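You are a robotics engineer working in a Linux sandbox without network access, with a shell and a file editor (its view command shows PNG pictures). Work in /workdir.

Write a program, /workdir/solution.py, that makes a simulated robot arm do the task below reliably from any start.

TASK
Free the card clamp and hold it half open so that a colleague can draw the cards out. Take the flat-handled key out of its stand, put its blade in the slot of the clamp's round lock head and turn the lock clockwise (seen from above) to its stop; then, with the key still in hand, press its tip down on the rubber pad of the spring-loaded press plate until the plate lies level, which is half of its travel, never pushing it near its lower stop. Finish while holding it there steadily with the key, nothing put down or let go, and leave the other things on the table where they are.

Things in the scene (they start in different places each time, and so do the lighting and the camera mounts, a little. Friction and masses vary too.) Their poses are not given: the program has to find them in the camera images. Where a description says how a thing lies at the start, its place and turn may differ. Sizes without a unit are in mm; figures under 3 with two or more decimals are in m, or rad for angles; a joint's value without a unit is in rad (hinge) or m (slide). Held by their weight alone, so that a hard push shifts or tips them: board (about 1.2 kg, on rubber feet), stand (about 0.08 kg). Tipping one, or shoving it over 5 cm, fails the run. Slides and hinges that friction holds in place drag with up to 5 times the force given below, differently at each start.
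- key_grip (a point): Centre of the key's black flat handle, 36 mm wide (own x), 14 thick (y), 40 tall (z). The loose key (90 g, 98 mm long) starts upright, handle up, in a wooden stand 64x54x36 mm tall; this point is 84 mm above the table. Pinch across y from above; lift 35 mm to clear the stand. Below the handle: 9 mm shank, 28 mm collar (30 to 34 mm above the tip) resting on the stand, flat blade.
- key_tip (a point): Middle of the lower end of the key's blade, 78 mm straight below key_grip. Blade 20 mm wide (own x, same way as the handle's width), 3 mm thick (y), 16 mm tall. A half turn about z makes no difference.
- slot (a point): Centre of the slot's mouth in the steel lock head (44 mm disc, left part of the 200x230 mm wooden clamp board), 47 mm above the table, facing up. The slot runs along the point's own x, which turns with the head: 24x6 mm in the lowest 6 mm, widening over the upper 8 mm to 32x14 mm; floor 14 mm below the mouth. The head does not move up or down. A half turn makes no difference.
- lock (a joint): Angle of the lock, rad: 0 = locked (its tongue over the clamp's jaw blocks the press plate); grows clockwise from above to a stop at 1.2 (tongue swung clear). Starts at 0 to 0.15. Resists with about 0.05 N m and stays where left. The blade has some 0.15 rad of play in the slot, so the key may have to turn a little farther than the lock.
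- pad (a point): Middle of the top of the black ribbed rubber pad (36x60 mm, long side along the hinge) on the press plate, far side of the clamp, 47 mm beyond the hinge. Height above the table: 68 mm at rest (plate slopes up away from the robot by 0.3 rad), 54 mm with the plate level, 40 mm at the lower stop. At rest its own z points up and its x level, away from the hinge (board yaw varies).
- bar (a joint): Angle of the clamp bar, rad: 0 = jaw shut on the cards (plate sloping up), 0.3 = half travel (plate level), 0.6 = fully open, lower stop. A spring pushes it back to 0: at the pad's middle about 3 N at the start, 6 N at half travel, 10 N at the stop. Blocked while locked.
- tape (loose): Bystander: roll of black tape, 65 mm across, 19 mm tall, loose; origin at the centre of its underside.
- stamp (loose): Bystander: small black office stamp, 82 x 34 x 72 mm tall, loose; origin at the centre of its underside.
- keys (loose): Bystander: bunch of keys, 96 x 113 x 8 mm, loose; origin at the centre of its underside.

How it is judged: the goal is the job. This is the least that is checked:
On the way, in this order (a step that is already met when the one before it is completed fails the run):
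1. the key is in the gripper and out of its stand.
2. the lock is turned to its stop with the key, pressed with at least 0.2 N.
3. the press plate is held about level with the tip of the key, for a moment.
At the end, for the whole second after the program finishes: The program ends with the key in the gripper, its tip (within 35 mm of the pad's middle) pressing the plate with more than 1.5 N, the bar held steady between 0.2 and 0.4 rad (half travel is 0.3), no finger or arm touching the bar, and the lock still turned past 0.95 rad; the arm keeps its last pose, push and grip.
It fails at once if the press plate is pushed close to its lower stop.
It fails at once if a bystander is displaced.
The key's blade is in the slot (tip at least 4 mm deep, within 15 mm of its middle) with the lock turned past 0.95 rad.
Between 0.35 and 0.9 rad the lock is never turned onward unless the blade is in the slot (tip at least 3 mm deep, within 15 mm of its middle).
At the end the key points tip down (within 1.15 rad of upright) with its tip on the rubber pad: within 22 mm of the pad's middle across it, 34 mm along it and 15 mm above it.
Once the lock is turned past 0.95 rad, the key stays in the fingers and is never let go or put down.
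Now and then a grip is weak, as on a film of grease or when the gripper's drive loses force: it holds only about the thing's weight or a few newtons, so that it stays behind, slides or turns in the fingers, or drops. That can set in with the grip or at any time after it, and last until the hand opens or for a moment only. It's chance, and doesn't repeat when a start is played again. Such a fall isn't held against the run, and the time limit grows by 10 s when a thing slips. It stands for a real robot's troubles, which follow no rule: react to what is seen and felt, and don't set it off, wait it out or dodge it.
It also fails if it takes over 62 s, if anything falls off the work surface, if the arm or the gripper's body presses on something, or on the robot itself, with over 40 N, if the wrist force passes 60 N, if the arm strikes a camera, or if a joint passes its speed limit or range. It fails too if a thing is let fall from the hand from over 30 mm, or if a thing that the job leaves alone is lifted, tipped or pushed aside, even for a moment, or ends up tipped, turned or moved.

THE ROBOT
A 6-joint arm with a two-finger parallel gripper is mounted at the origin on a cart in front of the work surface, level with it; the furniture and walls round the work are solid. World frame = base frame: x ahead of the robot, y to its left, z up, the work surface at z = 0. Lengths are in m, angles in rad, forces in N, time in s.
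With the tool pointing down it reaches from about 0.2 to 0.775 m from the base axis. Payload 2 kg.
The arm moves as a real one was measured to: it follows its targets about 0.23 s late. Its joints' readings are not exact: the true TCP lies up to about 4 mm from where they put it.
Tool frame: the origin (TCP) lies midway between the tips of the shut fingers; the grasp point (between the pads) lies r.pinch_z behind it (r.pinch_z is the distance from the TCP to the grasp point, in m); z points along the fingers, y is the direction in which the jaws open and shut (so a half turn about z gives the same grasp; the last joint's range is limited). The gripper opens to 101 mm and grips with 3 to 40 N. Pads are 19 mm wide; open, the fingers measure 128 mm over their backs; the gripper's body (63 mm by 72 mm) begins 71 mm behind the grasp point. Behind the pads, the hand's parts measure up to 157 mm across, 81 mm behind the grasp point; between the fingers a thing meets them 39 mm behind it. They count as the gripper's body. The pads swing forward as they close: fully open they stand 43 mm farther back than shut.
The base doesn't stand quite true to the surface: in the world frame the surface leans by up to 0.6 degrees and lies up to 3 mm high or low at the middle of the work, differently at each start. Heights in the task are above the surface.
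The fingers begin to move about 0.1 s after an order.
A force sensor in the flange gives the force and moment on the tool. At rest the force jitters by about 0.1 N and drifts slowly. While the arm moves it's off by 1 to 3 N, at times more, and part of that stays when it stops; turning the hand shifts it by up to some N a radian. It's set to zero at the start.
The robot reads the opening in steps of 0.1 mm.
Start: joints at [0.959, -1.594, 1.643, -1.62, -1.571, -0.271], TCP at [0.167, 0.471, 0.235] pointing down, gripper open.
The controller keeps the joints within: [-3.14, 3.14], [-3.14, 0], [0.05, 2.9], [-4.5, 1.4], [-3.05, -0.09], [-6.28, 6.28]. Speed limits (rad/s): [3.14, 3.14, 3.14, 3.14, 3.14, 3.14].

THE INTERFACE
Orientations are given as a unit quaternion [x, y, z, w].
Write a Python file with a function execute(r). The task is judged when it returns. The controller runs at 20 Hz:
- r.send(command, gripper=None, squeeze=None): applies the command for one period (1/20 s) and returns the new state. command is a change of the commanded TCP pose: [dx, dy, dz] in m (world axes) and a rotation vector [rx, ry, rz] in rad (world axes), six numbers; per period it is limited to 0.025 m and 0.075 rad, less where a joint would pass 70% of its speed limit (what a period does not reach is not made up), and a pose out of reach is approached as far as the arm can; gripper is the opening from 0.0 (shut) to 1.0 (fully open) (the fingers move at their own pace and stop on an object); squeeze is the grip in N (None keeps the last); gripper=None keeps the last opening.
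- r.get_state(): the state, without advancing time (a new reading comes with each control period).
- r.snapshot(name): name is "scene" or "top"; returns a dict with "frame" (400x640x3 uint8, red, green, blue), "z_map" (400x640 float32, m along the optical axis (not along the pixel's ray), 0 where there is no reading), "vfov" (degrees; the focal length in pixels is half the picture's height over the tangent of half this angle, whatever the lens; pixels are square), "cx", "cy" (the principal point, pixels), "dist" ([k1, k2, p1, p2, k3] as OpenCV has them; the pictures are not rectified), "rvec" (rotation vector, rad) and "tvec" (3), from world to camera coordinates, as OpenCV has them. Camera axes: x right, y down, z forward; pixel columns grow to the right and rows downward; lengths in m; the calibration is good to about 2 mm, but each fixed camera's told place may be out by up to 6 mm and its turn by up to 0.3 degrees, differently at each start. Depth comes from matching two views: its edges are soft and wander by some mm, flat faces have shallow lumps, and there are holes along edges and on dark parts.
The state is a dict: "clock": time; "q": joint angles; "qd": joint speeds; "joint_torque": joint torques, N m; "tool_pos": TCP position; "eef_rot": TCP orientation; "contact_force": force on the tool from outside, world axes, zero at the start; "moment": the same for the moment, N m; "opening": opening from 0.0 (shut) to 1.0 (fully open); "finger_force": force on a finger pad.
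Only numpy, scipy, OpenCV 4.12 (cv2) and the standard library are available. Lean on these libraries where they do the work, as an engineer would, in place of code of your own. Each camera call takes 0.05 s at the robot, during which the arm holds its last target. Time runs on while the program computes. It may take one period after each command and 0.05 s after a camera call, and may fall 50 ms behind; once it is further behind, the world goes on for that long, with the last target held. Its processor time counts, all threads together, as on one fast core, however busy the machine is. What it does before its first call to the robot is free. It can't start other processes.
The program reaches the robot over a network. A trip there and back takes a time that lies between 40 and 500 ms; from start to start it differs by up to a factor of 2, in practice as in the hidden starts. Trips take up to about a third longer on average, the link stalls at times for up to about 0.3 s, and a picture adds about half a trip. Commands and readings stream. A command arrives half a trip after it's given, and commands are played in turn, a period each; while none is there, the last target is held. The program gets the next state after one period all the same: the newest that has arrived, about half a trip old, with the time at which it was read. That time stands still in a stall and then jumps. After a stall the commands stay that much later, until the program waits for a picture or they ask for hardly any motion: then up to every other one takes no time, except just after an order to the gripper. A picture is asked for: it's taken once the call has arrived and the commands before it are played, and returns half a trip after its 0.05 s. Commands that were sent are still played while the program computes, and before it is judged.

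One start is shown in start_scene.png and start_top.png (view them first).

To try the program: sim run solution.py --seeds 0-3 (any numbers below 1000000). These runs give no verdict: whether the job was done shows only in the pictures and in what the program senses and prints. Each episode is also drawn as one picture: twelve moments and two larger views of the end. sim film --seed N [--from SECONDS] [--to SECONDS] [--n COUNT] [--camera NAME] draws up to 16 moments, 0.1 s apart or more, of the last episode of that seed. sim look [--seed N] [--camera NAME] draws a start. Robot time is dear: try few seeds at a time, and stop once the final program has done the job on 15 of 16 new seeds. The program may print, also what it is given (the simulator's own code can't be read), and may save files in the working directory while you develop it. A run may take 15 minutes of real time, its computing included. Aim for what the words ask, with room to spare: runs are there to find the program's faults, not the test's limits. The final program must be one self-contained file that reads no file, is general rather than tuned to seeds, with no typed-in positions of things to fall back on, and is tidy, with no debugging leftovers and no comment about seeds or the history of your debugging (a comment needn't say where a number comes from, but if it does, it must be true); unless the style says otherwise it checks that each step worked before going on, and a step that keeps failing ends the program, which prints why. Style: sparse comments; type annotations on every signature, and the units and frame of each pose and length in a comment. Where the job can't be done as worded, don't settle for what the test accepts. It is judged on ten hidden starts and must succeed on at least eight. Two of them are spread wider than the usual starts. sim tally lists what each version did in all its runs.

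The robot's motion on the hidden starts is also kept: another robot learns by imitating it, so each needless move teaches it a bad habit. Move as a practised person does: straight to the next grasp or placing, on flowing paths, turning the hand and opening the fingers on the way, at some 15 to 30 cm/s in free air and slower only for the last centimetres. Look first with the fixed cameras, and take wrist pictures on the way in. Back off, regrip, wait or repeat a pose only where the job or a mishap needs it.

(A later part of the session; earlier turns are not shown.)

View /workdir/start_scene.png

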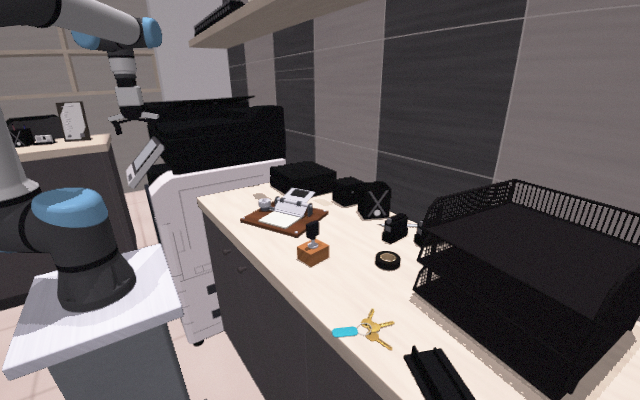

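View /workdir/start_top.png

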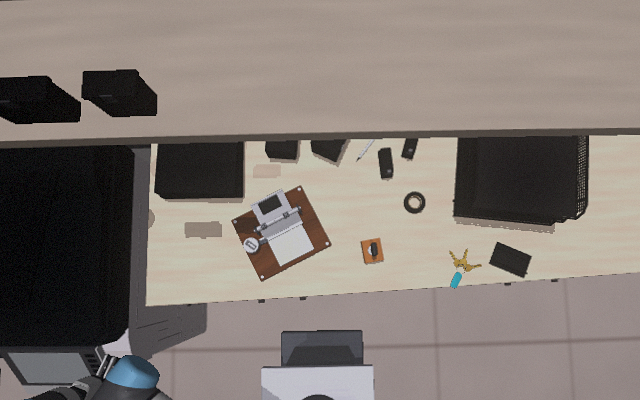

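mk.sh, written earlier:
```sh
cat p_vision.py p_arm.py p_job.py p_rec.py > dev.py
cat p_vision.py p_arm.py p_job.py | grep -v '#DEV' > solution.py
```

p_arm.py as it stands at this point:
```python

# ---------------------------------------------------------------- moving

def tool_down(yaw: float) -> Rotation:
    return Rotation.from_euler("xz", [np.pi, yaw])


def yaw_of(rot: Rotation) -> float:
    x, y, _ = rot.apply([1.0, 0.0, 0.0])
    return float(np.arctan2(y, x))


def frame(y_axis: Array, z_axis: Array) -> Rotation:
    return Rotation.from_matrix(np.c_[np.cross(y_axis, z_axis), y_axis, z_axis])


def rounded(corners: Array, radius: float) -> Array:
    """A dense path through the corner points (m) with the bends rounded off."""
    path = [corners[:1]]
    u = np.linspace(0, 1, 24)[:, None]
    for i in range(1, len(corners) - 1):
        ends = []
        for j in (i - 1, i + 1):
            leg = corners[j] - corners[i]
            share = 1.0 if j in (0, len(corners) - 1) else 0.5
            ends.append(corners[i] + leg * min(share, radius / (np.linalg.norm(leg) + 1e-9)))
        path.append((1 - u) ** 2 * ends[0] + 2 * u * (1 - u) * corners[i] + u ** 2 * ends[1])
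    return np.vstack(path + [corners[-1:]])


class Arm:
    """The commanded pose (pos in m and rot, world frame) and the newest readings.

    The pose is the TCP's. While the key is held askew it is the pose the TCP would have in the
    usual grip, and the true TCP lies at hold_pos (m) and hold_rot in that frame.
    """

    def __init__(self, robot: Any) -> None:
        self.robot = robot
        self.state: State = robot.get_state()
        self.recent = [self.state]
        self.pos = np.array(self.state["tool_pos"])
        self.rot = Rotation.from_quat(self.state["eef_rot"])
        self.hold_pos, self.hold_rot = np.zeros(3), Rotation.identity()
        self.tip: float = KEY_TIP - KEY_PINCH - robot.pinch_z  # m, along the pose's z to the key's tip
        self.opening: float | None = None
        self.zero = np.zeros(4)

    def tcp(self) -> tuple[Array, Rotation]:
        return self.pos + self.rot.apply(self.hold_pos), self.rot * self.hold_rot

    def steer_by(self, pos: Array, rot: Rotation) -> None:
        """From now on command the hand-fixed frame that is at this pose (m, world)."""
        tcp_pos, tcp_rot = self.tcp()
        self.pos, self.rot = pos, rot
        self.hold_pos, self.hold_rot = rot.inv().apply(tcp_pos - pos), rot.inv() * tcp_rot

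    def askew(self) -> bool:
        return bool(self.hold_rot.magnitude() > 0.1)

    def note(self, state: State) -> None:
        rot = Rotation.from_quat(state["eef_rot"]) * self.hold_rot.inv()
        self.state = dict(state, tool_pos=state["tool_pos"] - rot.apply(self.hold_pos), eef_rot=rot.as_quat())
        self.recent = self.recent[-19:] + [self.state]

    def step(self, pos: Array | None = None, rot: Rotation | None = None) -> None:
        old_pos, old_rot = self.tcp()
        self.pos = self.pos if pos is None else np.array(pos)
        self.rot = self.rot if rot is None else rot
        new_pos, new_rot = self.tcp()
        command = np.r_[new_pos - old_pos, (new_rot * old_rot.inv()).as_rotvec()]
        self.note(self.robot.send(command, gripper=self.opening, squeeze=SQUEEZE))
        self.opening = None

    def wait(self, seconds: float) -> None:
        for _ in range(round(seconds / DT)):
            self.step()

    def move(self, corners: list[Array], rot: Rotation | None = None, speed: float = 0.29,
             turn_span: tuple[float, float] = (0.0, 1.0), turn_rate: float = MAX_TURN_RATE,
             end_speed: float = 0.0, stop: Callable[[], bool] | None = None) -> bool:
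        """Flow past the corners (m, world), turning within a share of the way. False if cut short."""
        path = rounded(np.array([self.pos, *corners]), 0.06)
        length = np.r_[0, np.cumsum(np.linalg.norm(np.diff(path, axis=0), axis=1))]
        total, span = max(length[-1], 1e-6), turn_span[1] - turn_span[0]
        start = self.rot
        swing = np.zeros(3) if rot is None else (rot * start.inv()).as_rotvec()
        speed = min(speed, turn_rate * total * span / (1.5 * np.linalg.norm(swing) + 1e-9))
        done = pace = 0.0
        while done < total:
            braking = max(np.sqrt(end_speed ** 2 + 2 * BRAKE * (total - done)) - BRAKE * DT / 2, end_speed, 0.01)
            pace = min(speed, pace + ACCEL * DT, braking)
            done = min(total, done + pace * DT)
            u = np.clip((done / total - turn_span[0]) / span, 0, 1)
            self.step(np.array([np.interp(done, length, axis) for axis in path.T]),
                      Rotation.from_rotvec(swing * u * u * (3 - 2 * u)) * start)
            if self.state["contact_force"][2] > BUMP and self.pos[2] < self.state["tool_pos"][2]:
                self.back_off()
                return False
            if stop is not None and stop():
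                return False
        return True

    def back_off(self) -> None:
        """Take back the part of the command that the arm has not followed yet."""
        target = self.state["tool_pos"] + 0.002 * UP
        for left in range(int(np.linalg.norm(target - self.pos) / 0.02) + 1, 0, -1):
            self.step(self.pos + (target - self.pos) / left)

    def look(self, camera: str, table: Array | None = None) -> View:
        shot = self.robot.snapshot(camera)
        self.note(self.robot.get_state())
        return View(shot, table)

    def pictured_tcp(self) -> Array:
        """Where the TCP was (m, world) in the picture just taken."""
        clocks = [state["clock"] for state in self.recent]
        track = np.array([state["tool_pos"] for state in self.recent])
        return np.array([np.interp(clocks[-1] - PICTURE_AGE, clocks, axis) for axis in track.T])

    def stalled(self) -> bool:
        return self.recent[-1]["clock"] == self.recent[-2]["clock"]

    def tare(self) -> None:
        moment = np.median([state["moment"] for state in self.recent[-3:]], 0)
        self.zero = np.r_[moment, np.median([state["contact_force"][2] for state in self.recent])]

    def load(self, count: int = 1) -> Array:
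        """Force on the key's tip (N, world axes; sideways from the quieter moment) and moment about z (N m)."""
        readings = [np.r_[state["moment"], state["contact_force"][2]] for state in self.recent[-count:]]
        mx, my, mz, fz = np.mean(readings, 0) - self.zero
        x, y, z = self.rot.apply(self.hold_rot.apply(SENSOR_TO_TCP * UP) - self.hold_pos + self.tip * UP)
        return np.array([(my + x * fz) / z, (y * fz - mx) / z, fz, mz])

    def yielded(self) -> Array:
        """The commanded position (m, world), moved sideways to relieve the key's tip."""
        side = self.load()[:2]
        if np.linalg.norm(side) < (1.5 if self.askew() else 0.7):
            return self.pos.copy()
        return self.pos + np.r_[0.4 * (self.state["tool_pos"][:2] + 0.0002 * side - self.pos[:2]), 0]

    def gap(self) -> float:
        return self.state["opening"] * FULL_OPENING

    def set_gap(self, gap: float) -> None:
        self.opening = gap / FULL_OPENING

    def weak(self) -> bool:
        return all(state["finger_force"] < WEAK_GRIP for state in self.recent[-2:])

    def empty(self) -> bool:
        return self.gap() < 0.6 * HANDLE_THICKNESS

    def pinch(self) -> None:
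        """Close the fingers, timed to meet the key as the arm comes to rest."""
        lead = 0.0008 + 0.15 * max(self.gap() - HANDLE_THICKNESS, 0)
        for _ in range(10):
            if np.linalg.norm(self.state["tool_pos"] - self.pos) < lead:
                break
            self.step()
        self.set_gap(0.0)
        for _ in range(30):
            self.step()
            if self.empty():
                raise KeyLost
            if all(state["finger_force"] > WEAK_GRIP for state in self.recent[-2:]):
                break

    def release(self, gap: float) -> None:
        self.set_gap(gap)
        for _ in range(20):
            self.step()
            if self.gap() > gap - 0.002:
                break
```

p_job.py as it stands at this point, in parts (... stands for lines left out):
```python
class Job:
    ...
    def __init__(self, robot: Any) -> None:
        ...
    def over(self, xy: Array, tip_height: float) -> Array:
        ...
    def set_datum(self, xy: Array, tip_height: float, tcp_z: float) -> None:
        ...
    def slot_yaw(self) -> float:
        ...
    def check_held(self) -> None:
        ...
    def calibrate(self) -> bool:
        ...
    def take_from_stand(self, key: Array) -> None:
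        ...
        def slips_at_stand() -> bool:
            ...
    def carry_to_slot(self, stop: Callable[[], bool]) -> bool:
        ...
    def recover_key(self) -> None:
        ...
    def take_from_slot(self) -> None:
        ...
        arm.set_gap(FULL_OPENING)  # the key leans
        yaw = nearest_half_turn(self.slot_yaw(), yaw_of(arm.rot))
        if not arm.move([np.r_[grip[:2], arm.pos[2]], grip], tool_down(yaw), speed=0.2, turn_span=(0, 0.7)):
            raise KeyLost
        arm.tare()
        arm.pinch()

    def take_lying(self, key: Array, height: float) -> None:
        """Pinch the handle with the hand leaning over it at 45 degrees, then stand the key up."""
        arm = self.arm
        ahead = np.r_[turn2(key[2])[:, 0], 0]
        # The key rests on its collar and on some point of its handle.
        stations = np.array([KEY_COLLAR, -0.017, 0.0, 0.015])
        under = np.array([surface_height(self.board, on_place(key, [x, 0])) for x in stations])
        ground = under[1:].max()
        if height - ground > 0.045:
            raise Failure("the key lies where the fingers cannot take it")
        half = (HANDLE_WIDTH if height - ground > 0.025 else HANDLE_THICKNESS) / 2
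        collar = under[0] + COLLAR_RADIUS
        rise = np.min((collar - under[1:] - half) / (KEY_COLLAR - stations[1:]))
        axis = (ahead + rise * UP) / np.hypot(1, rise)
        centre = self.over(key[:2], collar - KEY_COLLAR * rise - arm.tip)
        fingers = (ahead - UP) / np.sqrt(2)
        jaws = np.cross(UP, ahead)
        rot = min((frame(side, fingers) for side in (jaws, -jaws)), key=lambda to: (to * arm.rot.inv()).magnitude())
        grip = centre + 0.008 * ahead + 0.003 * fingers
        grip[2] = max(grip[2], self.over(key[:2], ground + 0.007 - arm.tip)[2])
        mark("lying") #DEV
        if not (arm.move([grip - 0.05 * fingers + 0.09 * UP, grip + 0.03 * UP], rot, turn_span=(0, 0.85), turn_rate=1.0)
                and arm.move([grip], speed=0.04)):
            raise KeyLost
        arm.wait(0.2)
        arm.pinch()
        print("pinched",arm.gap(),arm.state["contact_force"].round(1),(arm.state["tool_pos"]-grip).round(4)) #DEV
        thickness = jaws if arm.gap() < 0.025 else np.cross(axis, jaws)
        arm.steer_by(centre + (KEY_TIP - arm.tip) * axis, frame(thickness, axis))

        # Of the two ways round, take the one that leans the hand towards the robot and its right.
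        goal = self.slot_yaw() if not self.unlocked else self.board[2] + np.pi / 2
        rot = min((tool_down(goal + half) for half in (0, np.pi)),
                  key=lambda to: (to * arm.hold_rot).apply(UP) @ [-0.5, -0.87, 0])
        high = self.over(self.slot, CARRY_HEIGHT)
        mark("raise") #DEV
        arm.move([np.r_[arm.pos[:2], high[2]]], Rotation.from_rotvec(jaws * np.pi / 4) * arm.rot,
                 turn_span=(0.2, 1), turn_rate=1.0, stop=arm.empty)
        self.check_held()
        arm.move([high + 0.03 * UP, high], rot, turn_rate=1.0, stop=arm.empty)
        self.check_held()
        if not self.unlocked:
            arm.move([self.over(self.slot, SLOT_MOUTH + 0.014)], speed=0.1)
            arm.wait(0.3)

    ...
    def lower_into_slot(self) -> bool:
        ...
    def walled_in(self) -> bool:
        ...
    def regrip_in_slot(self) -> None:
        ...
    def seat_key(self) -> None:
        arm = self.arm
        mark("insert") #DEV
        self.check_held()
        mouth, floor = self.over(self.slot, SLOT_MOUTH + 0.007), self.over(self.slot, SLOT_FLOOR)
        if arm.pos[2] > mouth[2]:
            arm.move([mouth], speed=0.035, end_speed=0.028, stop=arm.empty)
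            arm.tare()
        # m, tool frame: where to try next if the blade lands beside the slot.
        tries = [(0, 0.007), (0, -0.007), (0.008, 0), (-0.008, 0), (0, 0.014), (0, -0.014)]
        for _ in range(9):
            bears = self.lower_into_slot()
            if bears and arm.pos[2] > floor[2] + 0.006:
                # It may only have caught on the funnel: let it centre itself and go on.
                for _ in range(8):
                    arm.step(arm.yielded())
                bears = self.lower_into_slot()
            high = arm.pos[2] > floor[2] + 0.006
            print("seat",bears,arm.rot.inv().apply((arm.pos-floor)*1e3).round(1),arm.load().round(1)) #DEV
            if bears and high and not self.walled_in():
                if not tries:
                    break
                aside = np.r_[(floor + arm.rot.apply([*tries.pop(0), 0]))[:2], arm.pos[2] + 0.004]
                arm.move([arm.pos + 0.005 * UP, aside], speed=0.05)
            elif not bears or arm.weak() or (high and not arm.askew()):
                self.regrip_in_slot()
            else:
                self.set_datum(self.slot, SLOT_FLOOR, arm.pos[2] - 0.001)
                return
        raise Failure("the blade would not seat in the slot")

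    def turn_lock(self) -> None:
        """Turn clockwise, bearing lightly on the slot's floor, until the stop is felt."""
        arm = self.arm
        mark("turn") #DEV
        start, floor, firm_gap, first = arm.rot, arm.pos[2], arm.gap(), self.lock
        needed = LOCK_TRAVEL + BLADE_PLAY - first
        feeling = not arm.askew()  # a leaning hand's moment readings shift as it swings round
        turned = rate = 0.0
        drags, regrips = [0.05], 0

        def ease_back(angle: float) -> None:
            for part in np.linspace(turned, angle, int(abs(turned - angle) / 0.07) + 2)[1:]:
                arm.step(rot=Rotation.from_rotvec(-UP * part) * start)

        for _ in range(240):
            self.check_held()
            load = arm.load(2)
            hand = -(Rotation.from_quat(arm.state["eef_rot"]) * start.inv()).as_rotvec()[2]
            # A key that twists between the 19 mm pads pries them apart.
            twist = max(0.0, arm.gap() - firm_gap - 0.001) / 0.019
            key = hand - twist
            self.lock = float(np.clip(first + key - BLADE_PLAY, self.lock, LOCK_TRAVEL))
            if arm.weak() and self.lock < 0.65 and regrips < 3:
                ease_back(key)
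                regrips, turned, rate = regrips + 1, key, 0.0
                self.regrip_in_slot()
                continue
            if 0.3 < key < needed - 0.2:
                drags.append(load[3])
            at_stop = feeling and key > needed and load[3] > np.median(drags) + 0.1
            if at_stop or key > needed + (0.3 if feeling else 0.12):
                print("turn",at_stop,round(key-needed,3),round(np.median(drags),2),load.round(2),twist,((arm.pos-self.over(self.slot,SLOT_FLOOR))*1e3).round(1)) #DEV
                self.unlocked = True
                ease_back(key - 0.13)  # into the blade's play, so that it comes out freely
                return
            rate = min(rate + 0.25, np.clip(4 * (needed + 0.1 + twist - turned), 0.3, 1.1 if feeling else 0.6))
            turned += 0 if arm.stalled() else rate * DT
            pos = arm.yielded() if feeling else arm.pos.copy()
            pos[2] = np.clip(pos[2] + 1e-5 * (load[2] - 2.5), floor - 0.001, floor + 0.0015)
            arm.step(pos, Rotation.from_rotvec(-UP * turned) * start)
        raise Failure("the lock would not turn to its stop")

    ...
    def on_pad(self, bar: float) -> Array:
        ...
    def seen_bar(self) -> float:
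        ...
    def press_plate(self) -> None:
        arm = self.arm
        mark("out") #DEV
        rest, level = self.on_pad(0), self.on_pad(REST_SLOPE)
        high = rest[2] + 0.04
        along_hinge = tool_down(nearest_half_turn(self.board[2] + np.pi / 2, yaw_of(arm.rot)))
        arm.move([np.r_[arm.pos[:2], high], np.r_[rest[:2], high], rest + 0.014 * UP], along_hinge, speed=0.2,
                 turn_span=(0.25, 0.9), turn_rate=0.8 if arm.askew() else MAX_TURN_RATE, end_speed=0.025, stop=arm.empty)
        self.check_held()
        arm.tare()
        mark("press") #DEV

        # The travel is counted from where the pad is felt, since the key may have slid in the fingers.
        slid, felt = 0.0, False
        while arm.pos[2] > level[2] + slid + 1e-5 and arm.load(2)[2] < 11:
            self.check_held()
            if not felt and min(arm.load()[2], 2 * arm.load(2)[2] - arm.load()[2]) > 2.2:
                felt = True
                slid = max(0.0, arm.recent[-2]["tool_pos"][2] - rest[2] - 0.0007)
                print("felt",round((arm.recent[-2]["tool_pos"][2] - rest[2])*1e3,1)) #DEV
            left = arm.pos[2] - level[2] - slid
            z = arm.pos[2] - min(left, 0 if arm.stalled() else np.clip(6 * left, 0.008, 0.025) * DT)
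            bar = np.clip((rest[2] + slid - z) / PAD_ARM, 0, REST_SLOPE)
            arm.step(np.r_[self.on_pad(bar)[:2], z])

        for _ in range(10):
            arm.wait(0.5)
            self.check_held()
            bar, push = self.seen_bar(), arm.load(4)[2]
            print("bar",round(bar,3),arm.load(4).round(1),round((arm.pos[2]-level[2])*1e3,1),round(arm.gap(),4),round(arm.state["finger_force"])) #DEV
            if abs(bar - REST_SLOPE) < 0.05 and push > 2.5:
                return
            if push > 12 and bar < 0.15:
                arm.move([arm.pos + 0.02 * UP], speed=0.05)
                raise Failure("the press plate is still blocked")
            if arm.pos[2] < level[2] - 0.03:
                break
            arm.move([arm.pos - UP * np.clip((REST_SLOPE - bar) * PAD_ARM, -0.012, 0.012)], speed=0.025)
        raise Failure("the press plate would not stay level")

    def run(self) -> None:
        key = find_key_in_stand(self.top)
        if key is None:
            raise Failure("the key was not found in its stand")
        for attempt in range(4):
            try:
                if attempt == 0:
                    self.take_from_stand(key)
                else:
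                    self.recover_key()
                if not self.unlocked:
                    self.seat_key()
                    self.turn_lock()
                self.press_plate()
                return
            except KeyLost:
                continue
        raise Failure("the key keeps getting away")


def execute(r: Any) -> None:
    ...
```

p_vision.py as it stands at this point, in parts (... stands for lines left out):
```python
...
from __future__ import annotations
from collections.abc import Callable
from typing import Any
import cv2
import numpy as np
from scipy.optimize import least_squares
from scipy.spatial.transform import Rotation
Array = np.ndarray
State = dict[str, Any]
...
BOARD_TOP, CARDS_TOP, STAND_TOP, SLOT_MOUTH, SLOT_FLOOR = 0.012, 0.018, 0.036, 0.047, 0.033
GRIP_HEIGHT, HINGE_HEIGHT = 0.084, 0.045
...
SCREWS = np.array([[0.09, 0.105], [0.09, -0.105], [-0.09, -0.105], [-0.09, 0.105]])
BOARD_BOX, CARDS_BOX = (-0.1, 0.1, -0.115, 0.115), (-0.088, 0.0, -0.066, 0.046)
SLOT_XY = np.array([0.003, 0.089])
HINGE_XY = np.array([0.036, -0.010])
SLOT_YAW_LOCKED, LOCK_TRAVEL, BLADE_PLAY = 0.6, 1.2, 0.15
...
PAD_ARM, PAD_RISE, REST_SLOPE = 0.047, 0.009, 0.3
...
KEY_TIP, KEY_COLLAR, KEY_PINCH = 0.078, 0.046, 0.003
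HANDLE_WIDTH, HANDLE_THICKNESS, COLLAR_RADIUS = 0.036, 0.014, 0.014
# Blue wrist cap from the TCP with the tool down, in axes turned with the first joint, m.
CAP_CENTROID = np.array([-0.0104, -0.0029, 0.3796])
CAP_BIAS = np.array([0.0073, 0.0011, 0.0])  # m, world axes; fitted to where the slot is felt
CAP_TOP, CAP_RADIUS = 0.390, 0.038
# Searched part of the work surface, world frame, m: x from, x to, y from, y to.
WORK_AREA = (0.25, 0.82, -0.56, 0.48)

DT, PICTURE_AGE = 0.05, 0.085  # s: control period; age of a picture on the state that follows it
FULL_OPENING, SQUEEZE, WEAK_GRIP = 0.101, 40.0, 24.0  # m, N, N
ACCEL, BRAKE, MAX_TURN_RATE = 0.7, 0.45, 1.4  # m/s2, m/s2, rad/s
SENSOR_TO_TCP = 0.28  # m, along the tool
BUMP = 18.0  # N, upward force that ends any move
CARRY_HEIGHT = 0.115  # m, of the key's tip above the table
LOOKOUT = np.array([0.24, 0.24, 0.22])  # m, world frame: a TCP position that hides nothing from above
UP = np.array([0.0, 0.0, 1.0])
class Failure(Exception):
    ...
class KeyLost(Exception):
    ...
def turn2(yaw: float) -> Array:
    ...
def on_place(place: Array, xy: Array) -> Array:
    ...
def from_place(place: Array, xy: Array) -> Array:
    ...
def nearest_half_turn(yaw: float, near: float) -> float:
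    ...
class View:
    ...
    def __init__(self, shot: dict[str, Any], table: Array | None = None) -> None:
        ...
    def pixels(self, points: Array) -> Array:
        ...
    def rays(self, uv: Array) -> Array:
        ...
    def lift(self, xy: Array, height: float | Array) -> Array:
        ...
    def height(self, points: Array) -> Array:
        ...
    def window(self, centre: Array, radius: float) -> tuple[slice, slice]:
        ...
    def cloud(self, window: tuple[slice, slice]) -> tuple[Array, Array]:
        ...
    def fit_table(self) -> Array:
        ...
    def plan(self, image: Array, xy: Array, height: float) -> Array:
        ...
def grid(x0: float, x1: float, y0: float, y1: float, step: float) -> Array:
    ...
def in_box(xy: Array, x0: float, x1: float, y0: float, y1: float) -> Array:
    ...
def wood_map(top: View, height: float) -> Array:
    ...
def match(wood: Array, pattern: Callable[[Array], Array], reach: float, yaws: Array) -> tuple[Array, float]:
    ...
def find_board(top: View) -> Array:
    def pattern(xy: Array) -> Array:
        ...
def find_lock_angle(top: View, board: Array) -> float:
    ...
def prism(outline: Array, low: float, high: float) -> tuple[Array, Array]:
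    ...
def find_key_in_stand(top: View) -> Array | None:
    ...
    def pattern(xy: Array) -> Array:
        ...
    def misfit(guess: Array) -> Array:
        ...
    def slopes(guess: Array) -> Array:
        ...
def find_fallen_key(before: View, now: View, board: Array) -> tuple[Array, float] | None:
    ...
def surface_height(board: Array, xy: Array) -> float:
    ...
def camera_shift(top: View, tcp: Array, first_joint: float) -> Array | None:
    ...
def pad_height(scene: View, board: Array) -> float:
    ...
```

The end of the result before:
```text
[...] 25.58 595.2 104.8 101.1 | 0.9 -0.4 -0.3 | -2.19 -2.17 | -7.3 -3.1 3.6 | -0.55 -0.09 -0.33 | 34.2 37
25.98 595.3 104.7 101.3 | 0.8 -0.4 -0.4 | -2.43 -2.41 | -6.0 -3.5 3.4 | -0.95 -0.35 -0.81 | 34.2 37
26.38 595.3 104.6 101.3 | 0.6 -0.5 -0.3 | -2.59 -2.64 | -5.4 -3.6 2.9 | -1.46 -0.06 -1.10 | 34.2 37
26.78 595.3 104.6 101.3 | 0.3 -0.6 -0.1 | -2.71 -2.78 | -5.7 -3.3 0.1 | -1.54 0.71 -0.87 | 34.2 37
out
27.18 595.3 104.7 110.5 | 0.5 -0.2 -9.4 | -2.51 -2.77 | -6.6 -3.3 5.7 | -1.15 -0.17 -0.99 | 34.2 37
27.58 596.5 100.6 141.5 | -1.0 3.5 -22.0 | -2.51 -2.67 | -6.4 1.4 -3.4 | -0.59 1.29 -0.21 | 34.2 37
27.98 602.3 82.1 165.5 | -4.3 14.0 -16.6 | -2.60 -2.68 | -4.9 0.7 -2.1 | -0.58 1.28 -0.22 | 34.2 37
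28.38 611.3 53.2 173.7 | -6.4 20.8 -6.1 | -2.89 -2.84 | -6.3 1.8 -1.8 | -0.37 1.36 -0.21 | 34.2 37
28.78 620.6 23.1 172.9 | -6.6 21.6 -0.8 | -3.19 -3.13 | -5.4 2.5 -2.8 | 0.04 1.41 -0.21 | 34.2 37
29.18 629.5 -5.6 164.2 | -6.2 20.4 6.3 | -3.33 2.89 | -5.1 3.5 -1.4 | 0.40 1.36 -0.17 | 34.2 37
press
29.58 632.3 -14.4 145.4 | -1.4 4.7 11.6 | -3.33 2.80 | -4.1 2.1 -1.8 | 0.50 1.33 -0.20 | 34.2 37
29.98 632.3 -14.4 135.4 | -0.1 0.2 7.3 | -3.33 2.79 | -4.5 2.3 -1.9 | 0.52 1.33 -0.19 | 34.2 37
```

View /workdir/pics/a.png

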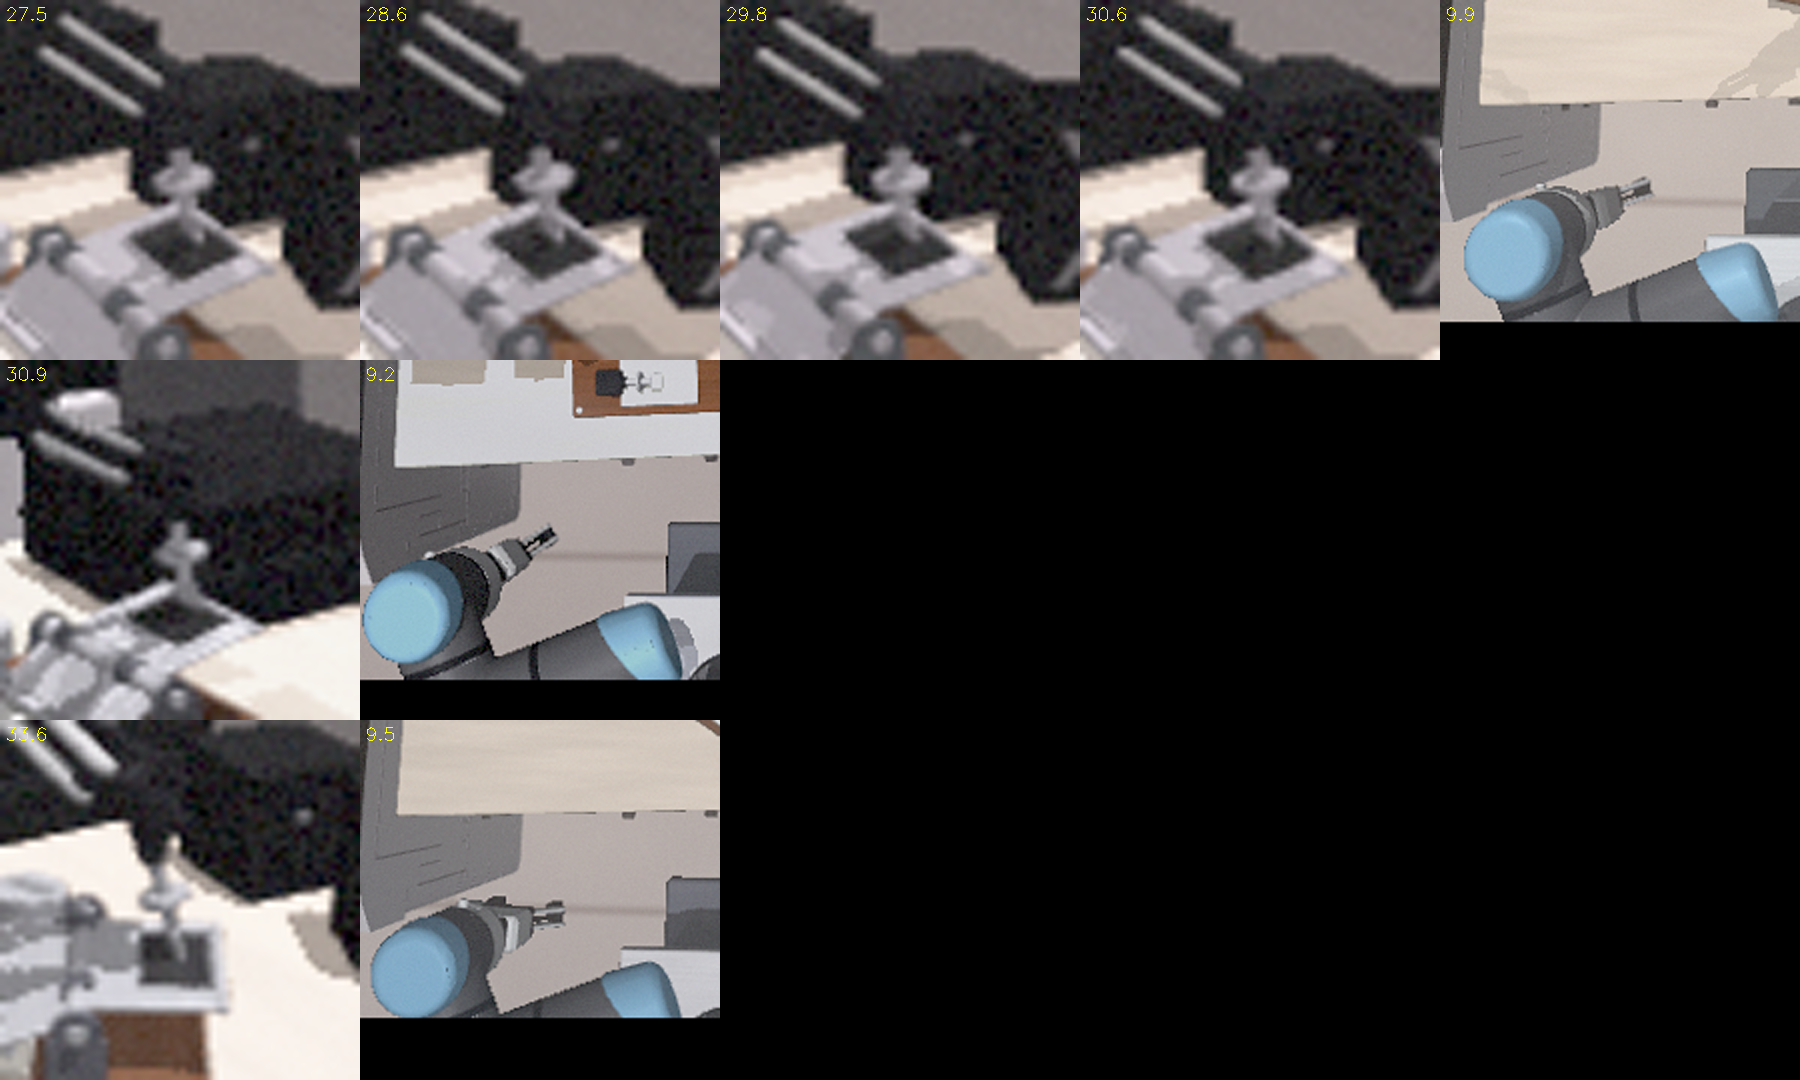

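```bash
cd /workdir; python3 - <<'E'
def rep(s,a,b):
    assert s.count(a)==1,(s.count(a),a);return s.replace(a,b)
s=open('p_arm.py').read()
s=rep(s,"        self.zero = np.zeros(4)\n","        self.zero, self.zero_rot = np.zeros(4), self.rot\n")
s=rep(s,"for state in self.recent])]\n","for state in self.recent])]\n        self.zero_rot = self.rot\n")
s=rep(s,"        mx, my, mz, fz = np.mean(readings, 0) - self.zero\n",'''        zero = self.zero.copy()
        if self.askew():  # the moment of a leaning hand's weight swings round with it
            zero[:3] = (Rotation.from_quat(self.state["eef_rot"]) * self.zero_rot.inv()).apply(zero[:3])
        mx, my, mz, fz = np.mean(readings, 0) - zero
''')
open('p_arm.py','w').write(s)
s=open('p_job.py').read()
a=s.index("    def take_lying");b=s.index("        fingers = (ahead")
s=s[:a]+'''    def lay_round(self, key: Array, ground: float) -> None:
        """Lay a lying key on the cards, its handle towards the robot."""
        arm = self.arm
        laid = np.r_[on_place(self.board, [-0.06, -0.025]), self.board[2] + 1.0]
        grip = self.over(on_place(key, [0.008, 0]), ground - arm.tip)
        put = self.over(laid[:2], CARDS_TOP + 0.003 - arm.tip)
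        yaw = nearest_half_turn(key[2], yaw_of(arm.rot))
        if not (arm.move([grip + 0.13 * UP, grip + 0.02 * UP], tool_down(yaw), turn_span=(0, 0.8))
                and arm.move([grip], speed=0.04)):
            return
        arm.pinch()
        arm.move([grip + 0.11 * UP, put + 0.11 * UP, put + 0.02 * UP], tool_down(yaw + laid[2] - key[2]), turn_span=(0.2, 0.8))
        arm.move([put], speed=0.03, stop=lambda: arm.state["contact_force"][2] > 4)
        arm.wait(0.2)
        arm.release(0.056)

    def take_lying(self, key: Array, height: float) -> None:
        """Pinch the handle with the hand leaning over it at 45 degrees, then stand the key up."""
        arm = self.arm
        ahead = np.r_[turn2(key[2])[:, 0], 0]
        # The key rests on its collar and on some point of its handle.
        stations = np.array([KEY_COLLAR, -0.017, 0.0, 0.015])
        under = np.array([surface_height(self.board, on_place(key, [x, 0])) for x in stations])
        ground = under[1:].max()
        if height - ground > 0.045:
            raise Failure("the key lies where the fingers cannot take it")
        wrist = on_place(key, [-0.3, 0])
        if not in_box(wrist, *WRIST_ROOM) or np.linalg.norm(wrist) < 0.17 or np.ptp(under) > 0.008:
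            self.lay_round(key, ground)
            raise KeyLost
        half = (HANDLE_WIDTH if height - ground > 0.025 else HANDLE_THICKNESS) / 2
        collar = under[0] + COLLAR_RADIUS
        rise = np.min((collar - under[1:] - half) / (KEY_COLLAR - stations[1:]))
        axis = (ahead + rise * UP) / np.hypot(1, rise)
        centre = self.over(key[:2], collar - KEY_COLLAR * rise - arm.tip)
'''+s[b:]
s=rep(s,"if bears and high and not self.walled_in():","if bears and (high or arm.askew()) and not self.walled_in():")
s=rep(s,"(0, 0.007), (0, -0.007), (0.008, 0), (-0.008, 0), (0, 0.014), (0, -0.014)","(0, 0.008), (0, -0.008), (0, 0.016), (0, -0.016), (0.008, 0), (-0.008, 0)")
s=rep(s,"  # a leaning hand's moment readings shift as it swings round","  # with a leaning hand, side forces mask the stop's torque")
s=rep(s,"pos = arm.yielded() if feeling else arm.pos.copy()","pos = arm.yielded()")
s=rep(s,"(0.3 if feeling else 0.12)","(0.3 if feeling else 0.15)")
s=rep(s,'''        while arm.pos[2] > level[2] + slid + 1e-5 and arm.load(2)[2] < 11:
            self.check_held()
''','''        while arm.pos[2] > level[2] + slid + 1e-5 and not too_hard():
            self.check_held()
''')
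s=rep(s,'''        # The travel is counted''','''        def too_hard() -> bool:
            if arm.load(2)[2] < 11:
                return False
            arm.back_off()
            return True

        # The travel is counted''')
a=s.index("            if push > 12");b=s.index('        raise Failure("the press plate would not stay')
s=s[:a]+'''            down = np.clip((REST_SLOPE - bar) * PAD_ARM, -0.012, 0.012)
            if arm.pos[2] < level[2] - 0.03:
                break
            if not arm.move([arm.pos - down * UP], speed=0.02, stop=lambda: down > 0 and too_hard()) and bar < 0.15:
                raise Failure("the press plate is still blocked")
'''+s[b:]
s=rep(s,"for attempt in range(4)","for attempt in range(5)")
open('p_job.py','w').write(s)
s=open('p_vision.py').read()
s=rep(s,"\nDT, PICTURE_AGE","WRIST_ROOM = (0.0, 0.68, -0.42, 0.46)  # likewise: where the wrist is clear of wall and furniture\n\nDT, PICTURE_AGE")
open('p_vision.py','w').write(s)
E
sh mk.sh; (cat dev.py; echo "_PICK=lambda n:[('lift',25,'drop'),('lift',24,'drop'),('lift',20,'drop'),('out',12,'drop')][n%4]") > inj.py; sim run inj.py --seeds 22-27 | grep -vE "drawn|shift|printed"
```

```bash
cd /workdir; (cat dev.py; echo "_PICK=lambda n:[('turn',4,'weak'),('turn',26,'weak'),('out',10,'weak'),('press',8,'weak'),('lift',25,'weak')][n%5]") > inj.py; sim run inj.py --seeds 30-35 | grep -vE "drawn|shift|printed"
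```

```text
seed 22: stopped at 18.40 s: the force at the wrist passed 60 N (18.4 s, 0.19 s of it while the program computed)
  peaks (forces smoothed over 0.04 s; joint_speed as a share of its limit): {'wrist_N': 63.04, 'joint_speed': 0.38}
    inject ('out', 12, 'drop')
    seat True [-0.  -0.   0.2] [-2.8 -0.1 10.6 -0. ]
    turn True 0.113 0.24 [-0.38  0.21  2.31  0.38] 0.0 [0.1 0.1 1.2]
    the key is lost: looking for it
    fallen (array([0.52896553, 0.11765555, 1.50308189]), 0.044987650687420964)
    the key is lost: looking for it
    ff [(5.2, 37), (12.5, 0), (18.3, 8), (18.3, 18)] [('down', 4.0), ('lift', 5.3), ('insert', 7.8), ('turn', 9.6), ('out', 11.7), ('lying', 15.3)]
    /workdir/data/r15778630549.pkl
seed 23: ran (43.83 s, 0.28 s of it while the program computed)
  peaks (forces smoothed over 0.04 s; joint_speed as a share of its limit): {'wrist_N': 16.06, 'joint_speed': 0.49}
    inject ('lift', 24, 'drop')
    the key is lost: looking for it
    fallen (array([ 0.52144889, -0.0035386 ,  2.30588528]), 0.032882518066158085)
    the key is lost: looking for it
    fallen (array([0.48662013, 0.00857232, 0.62205015]), 0.03242401978705586)
    pinched 0.03445522817460318 [-7.9  0.8  2.5] [ 0.0002 -0.      0.0004]
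    seat True [0.  1.8 4.8] [-2.3 -0.5 10.3  0.5]
    seat True [-0.   7.4  4.9] [-2.2  1.4  9.4  0.5]
    turn False 0.159 1.75 [-1.41  0.68  4.23  0.81] 0.0 [-0.7 -3.4  2.5]
    felt 5.1
    bar 0.278 [-0.1  0.9  5.1  0.1] 4.4 0.0339 43
    done: the plate is held level
    ff [(5.1, 7), (5.2, 37), (6.6, 0), (12.7, 35), (17.0, 0), (23.4, 28), (23.4, 37), (23.6, 7), (23.7, 45)] [('down', 3.9), ('lift', 5.2), ('lying', 20.1), ('raise', 23.4), ('insert', 29.6), ('turn', 35.4), ('out', 38.4), ('press', 40.8)]
    /workdir/data/r15811357288.pkl
seed 24: ran (35.63 s, 0.12 s of it while the program computed)
  peaks (forces smoothed over 0.04 s; joint_speed as a share of its limit): {'wrist_N': 50.98, 'joint_speed': 0.38}
    inject ('lift', 25, 'drop')
    the key is lost: looking for it
    fallen (array([ 0.41837481,  0.14284682, -0.78840171]), 0.03148065388226666)
    pinched 0.0345925 [-1.1  2.   5.7] [ 0.0002 -0.      0.0005]
    seat True [ -0.   -1.3 -18.5] [-0.8  0.9 12.9  0. ]
    seat True [-1.   7.9 -5. ] [-3.7 -0.7 14.   0.8]
    seat True [-0.7 -1.5 -5.4] [ 0.  -1.7 11.7  0.2]
    seat True [-0.3 10.7 -5. ] [-2.6  1.5 14.1  0.3]
    turn False 0.153 1.8 [0.43 1.92 7.66 1.2 ] 0.0 [ 1.4 -4.6  2.5]
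    felt 4.1
    bar 0.254 [-0.5  0.7  6.2  0.1] 3.4 0.0342 38
    done: the plate is held level
    ff [(4.9, 35), (6.4, 0), (13.4, 8), (13.5, 36)] [('down', 3.7), ('lift', 5.0), ('lying', 9.1), ('raise', 13.6), ('insert', 17.9), ('turn', 26.8), ('out', 30.1), ('press', 32.5)]
    /workdir/data/r15800883400.pkl
seed 25: ran (46.55 s, 0.17 s of it while the program computed)
  peaks (forces smoothed over 0.04 s; joint_speed as a share of its limit): {'wrist_N': 14.23, 'joint_speed': 0.5}
    inject ('lift', 24, 'drop')
    the key is lost: looking for it
    fallen (array([ 0.53372292, -0.00506024, -2.19248493]), 0.03305589047722592)
    the key is lost: looking for it
    fallen (array([ 0.48247508, -0.07192738,  0.75483278]), 0.03209226674399527)
    pinched 0.0345925 [-0.6  0.5  5.7] [ 0.0002 -0.0001  0.0004]
    seat True [ 0.   1.1 -0.5] [-0.9 -1.   7.7  0.2]
    seat True [-0.1  6.  -0.3] [-2.   1.8 10.4  0.3]
    turn False 0.164 1.64 [1.26 1.85 3.62 0.55] 0.0 [ 1.  -0.6  2.5]
    felt 2.2
    bar 0.285 [-0.4  0.5  6.5  0. ] 1.5 0.0345 38
    done: the plate is held level
    ff [(5.4, 35), (6.9, 0), (13.2, 35), (19.9, 0), (26.8, 37)] [('down', 4.1), ('lift', 5.5), ('lying', 23.2), ('raise', 26.9), ('insert', 32.9), ('turn', 37.9), ('out', 41.0), ('press', 43.4)]
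    /workdir/data/r15821302003.pkl
seed 26: ran (20.11 s, 0.14 s of it while the program computed)
  peaks (forces smoothed over 0.04 s; joint_speed as a share of its limit): {'wrist_N': 33.31, 'joint_speed': 0.35}
    inject ('lift', 24, 'drop')
    the grip is weak: gripping again at the stand
    the grip is weak: gripping again at the stand
    seat True [-0.  -0.   1.2] [-2.5 -0.6 11.  -0. ]
    turn True 0.08 0.1 [0.85 1.51 2.28 0.2 ] 0.0 [-0.   3.1  1.1]
    felt 0.5
    bar 0.315 [-1.4  0.3  5.7  0. ] 0.0 0.013 36
    done: the plate is held level
    ff [(5.5, 36), (5.7, 14), (6.3, 0), (6.8, 36), (6.9, 0), (7.3, 34), (7.5, 0), (8.0, 36)] [('down', 4.2), ('lift', 5.6), ('lift', 6.9), ('lift', 8.1), ('insert', 11.1), ('turn', 13.1), ('out', 15.2), ('press', 16.8)]
    /workdir/data/r15809404564.pkl
seed 27: ran (32.6 s, 0.2 s of it while the program computed)
  peaks (forces smoothed over 0.04 s; joint_speed as a share of its limit): {'wrist_N': 17.77, 'joint_speed': 0.43}
    inject ('lift', 25, 'drop')
    the key is lost: looking for it
    fallen (array([ 4.65702562e-01,  7.74956249e-04, -1.69393864e+00]), 0.026397018912615026)
    pinched 0.03445522817460318 [-0.5  0.   4.5] [ 0.0002 -0.0001  0.0004]
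    seat True [0.  1.6 1.8] [-1.   0.   8.5  0.3]
    seat True [-0.2  6.   2.1] [-2.1  2.7 12.4  0.4]
    turn False 0.159 1.29 [-0.93  0.5   8.    0.59] 0.0 [ 1.2 -3.8  2.5]
    felt 2.4
    bar 0.302 [-0.1  0.6  6.3  0.1] 1.7 0.0345 38
    done: the plate is held level
    ff [(5.2, 35), (6.8, 0), (14.0, 15), (14.1, 38)] [('down', 4.0), ('lift', 5.3), ('lying', 9.8), ('raise', 14.2), ('insert', 18.5), ('turn', 24.0), ('out', 27.1), ('press', 29.5)]
    /workdir/data/r15846847802.pkl
6 run
```

```text
seed 30: ran (17.36 s, 0.16 s of it while the program computed)
  peaks (forces smoothed over 0.04 s; joint_speed as a share of its limit): {'wrist_N': 12.14, 'joint_speed': 0.35}
    inject ('out', 10, 'weak')
    seat False [-0.  -0.   0.5] [-0.  -0.1  0.5  0. ]
    the key slips: gripping it again in the slot
    seat True [-0.  -0.  -0.5] [-2.   0.3  8.5  0. ]
    turn True 0.127 0.18 [1.11 0.58 2.42 0.33] 0.0 [1.8 3.8 1. ]
    felt 2.9
    bar 0.332 [-1.3  0.5  7.1 -0. ] 2.2 0.014 4
    done: the plate is held level
    ff [(5.3, 34), (8.0, 24), (9.4, 0), (9.9, 34), (13.2, 0)] [('down', 4.0), ('lift', 5.4), ('insert', 7.8), ('turn', 10.4), ('out', 12.7), ('press', 14.2)]
    /workdir/data/r15887447498.pkl
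seed 31: ran (16.2 s, 0.12 s of it while the program computed)
  peaks (forces smoothed over 0.04 s; joint_speed as a share of its limit): {'wrist_N': 11.97, 'joint_speed': 0.35}
    inject ('press', 8, 'weak')
    seat True [ 0.   0.  -0.1] [-2.1  0.2  9.2  0. ]
    turn True 0.097 0.1 [ 0.07 -0.61  2.67  0.24] 0.0 [0.4 0.2 1.2]
    felt 2.2
    bar 0.271 [-0.8  0.6  6.7 -0. ] 1.5 0.014 4
    done: the plate is held level
    ff [(5.3, 35), (13.6, 3)] [('down', 4.0), ('lift', 5.4), ('insert', 7.6), ('turn', 9.3), ('out', 11.4), ('press', 13.0)]
    /workdir/data/r15884079365.pkl
seed 32: ran (19.25 s, 0.13 s of it while the program computed)
  peaks (forces smoothed over 0.04 s; joint_speed as a share of its limit): {'wrist_N': 14.65, 'joint_speed': 0.4}
    inject ('turn', 26, 'weak')
    seat True [-0.1  0.3 -0.5] [-1.8 -0.3  9.1  0. ]
    turn True 0.088 0.19 [-0.22  0.52 -0.06  0.3 ] 0.3736335630743527 [ 0.9 -0.2  0.7]
    felt 0.8
    bar 0.239 [-0.9  0.2  6.6  0. ] 0.1 0.014 4
    bar 0.278 [0.1 0.4 7.3 0. ] -2.7 0.014 4
    done: the plate is held level
    ff [(5.4, 35), (11.4, 5)] [('down', 4.1), ('lift', 5.5), ('insert', 8.3), ('turn', 10.0), ('out', 13.5), ('press', 15.1)]
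    /workdir/data/r15892031253.pkl
seed 33: ran (16.84 s, 0.17 s of it while the program computed)
  peaks (forces smoothed over 0.04 s; joint_speed as a share of its limit): {'wrist_N': 15.47, 'joint_speed': 0.35}
    inject ('out', 10, 'weak')
    seat True [-0.   0.  -0.3] [-1.6 -0.1  9.1 -0. ]
    turn True 0.098 0.12 [0.74 0.97 2.84 0.25] 0.0 [1.  2.3 1. ]
    felt 1.2
    bar 0.29 [-1.6  0.5  6.7  0. ] 0.5 0.014 4
    done: the plate is held level
    ff [(5.5, 7), (5.6, 35), (12.6, 4)] [('down', 4.2), ('lift', 5.7), ('insert', 8.1), ('turn', 9.9), ('out', 12.0), ('press', 13.6)]
    /workdir/data/r15890660035.pkl
seed 34: ran (16.87 s, 0.12 s of it while the program computed)
  peaks (forces smoothed over 0.04 s; joint_speed as a share of its limit): {'wrist_N': 16.45, 'joint_speed': 0.35}
    inject ('press', 8, 'weak')
    seat True [-0.1 -0.4 -1.1] [-2.2  1.  10.   0. ]
    turn True 0.093 0.1 [0.7  0.53 2.43 0.22] 0.0 [0.7 3.3 1.1]
    felt 3.8
    bar 0.3 [-1.5  0.8  5.7 -0. ] 3.1 0.014 4
    done: the plate is held level
    ff [(5.6, 9), (5.6, 40), (14.0, 11), (14.1, 3)] [('down', 4.2), ('lift', 5.7), ('insert', 8.1), ('turn', 9.8), ('out', 11.9), ('press', 13.5)]
    /workdir/data/r15912631018.pkl
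seed 35: ran (18.37 s, 0.1 s of it while the program computed)
  peaks (forces smoothed over 0.04 s; joint_speed as a share of its limit): {'wrist_N': 17.12, 'joint_speed': 0.35}
    inject ('turn', 4, 'weak')
    seat True [ 0.   0.  -0.2] [-2.5  0.1 10.4  0. ]
    the key slips: gripping it again in the slot
    turn True 0.093 0.06 [0.87 1.27 2.01 0.18] 0.0 [0.7 3.3 1.2]
    felt 0.6
    bar 0.293 [-1.1  0.7  7.1 -0. ] 0.0 0.013 36
    done: the plate is held level
    ff [(5.6, 36), (10.4, 1), (10.7, 43), (10.8, 18), (10.9, 0), (11.3, 36)] [('down', 4.3), ('lift', 5.7), ('insert', 8.4), ('turn', 10.1), ('out', 13.5), ('press', 15.1)]
    /workdir/data/r15915953309.pkl
6 run
```

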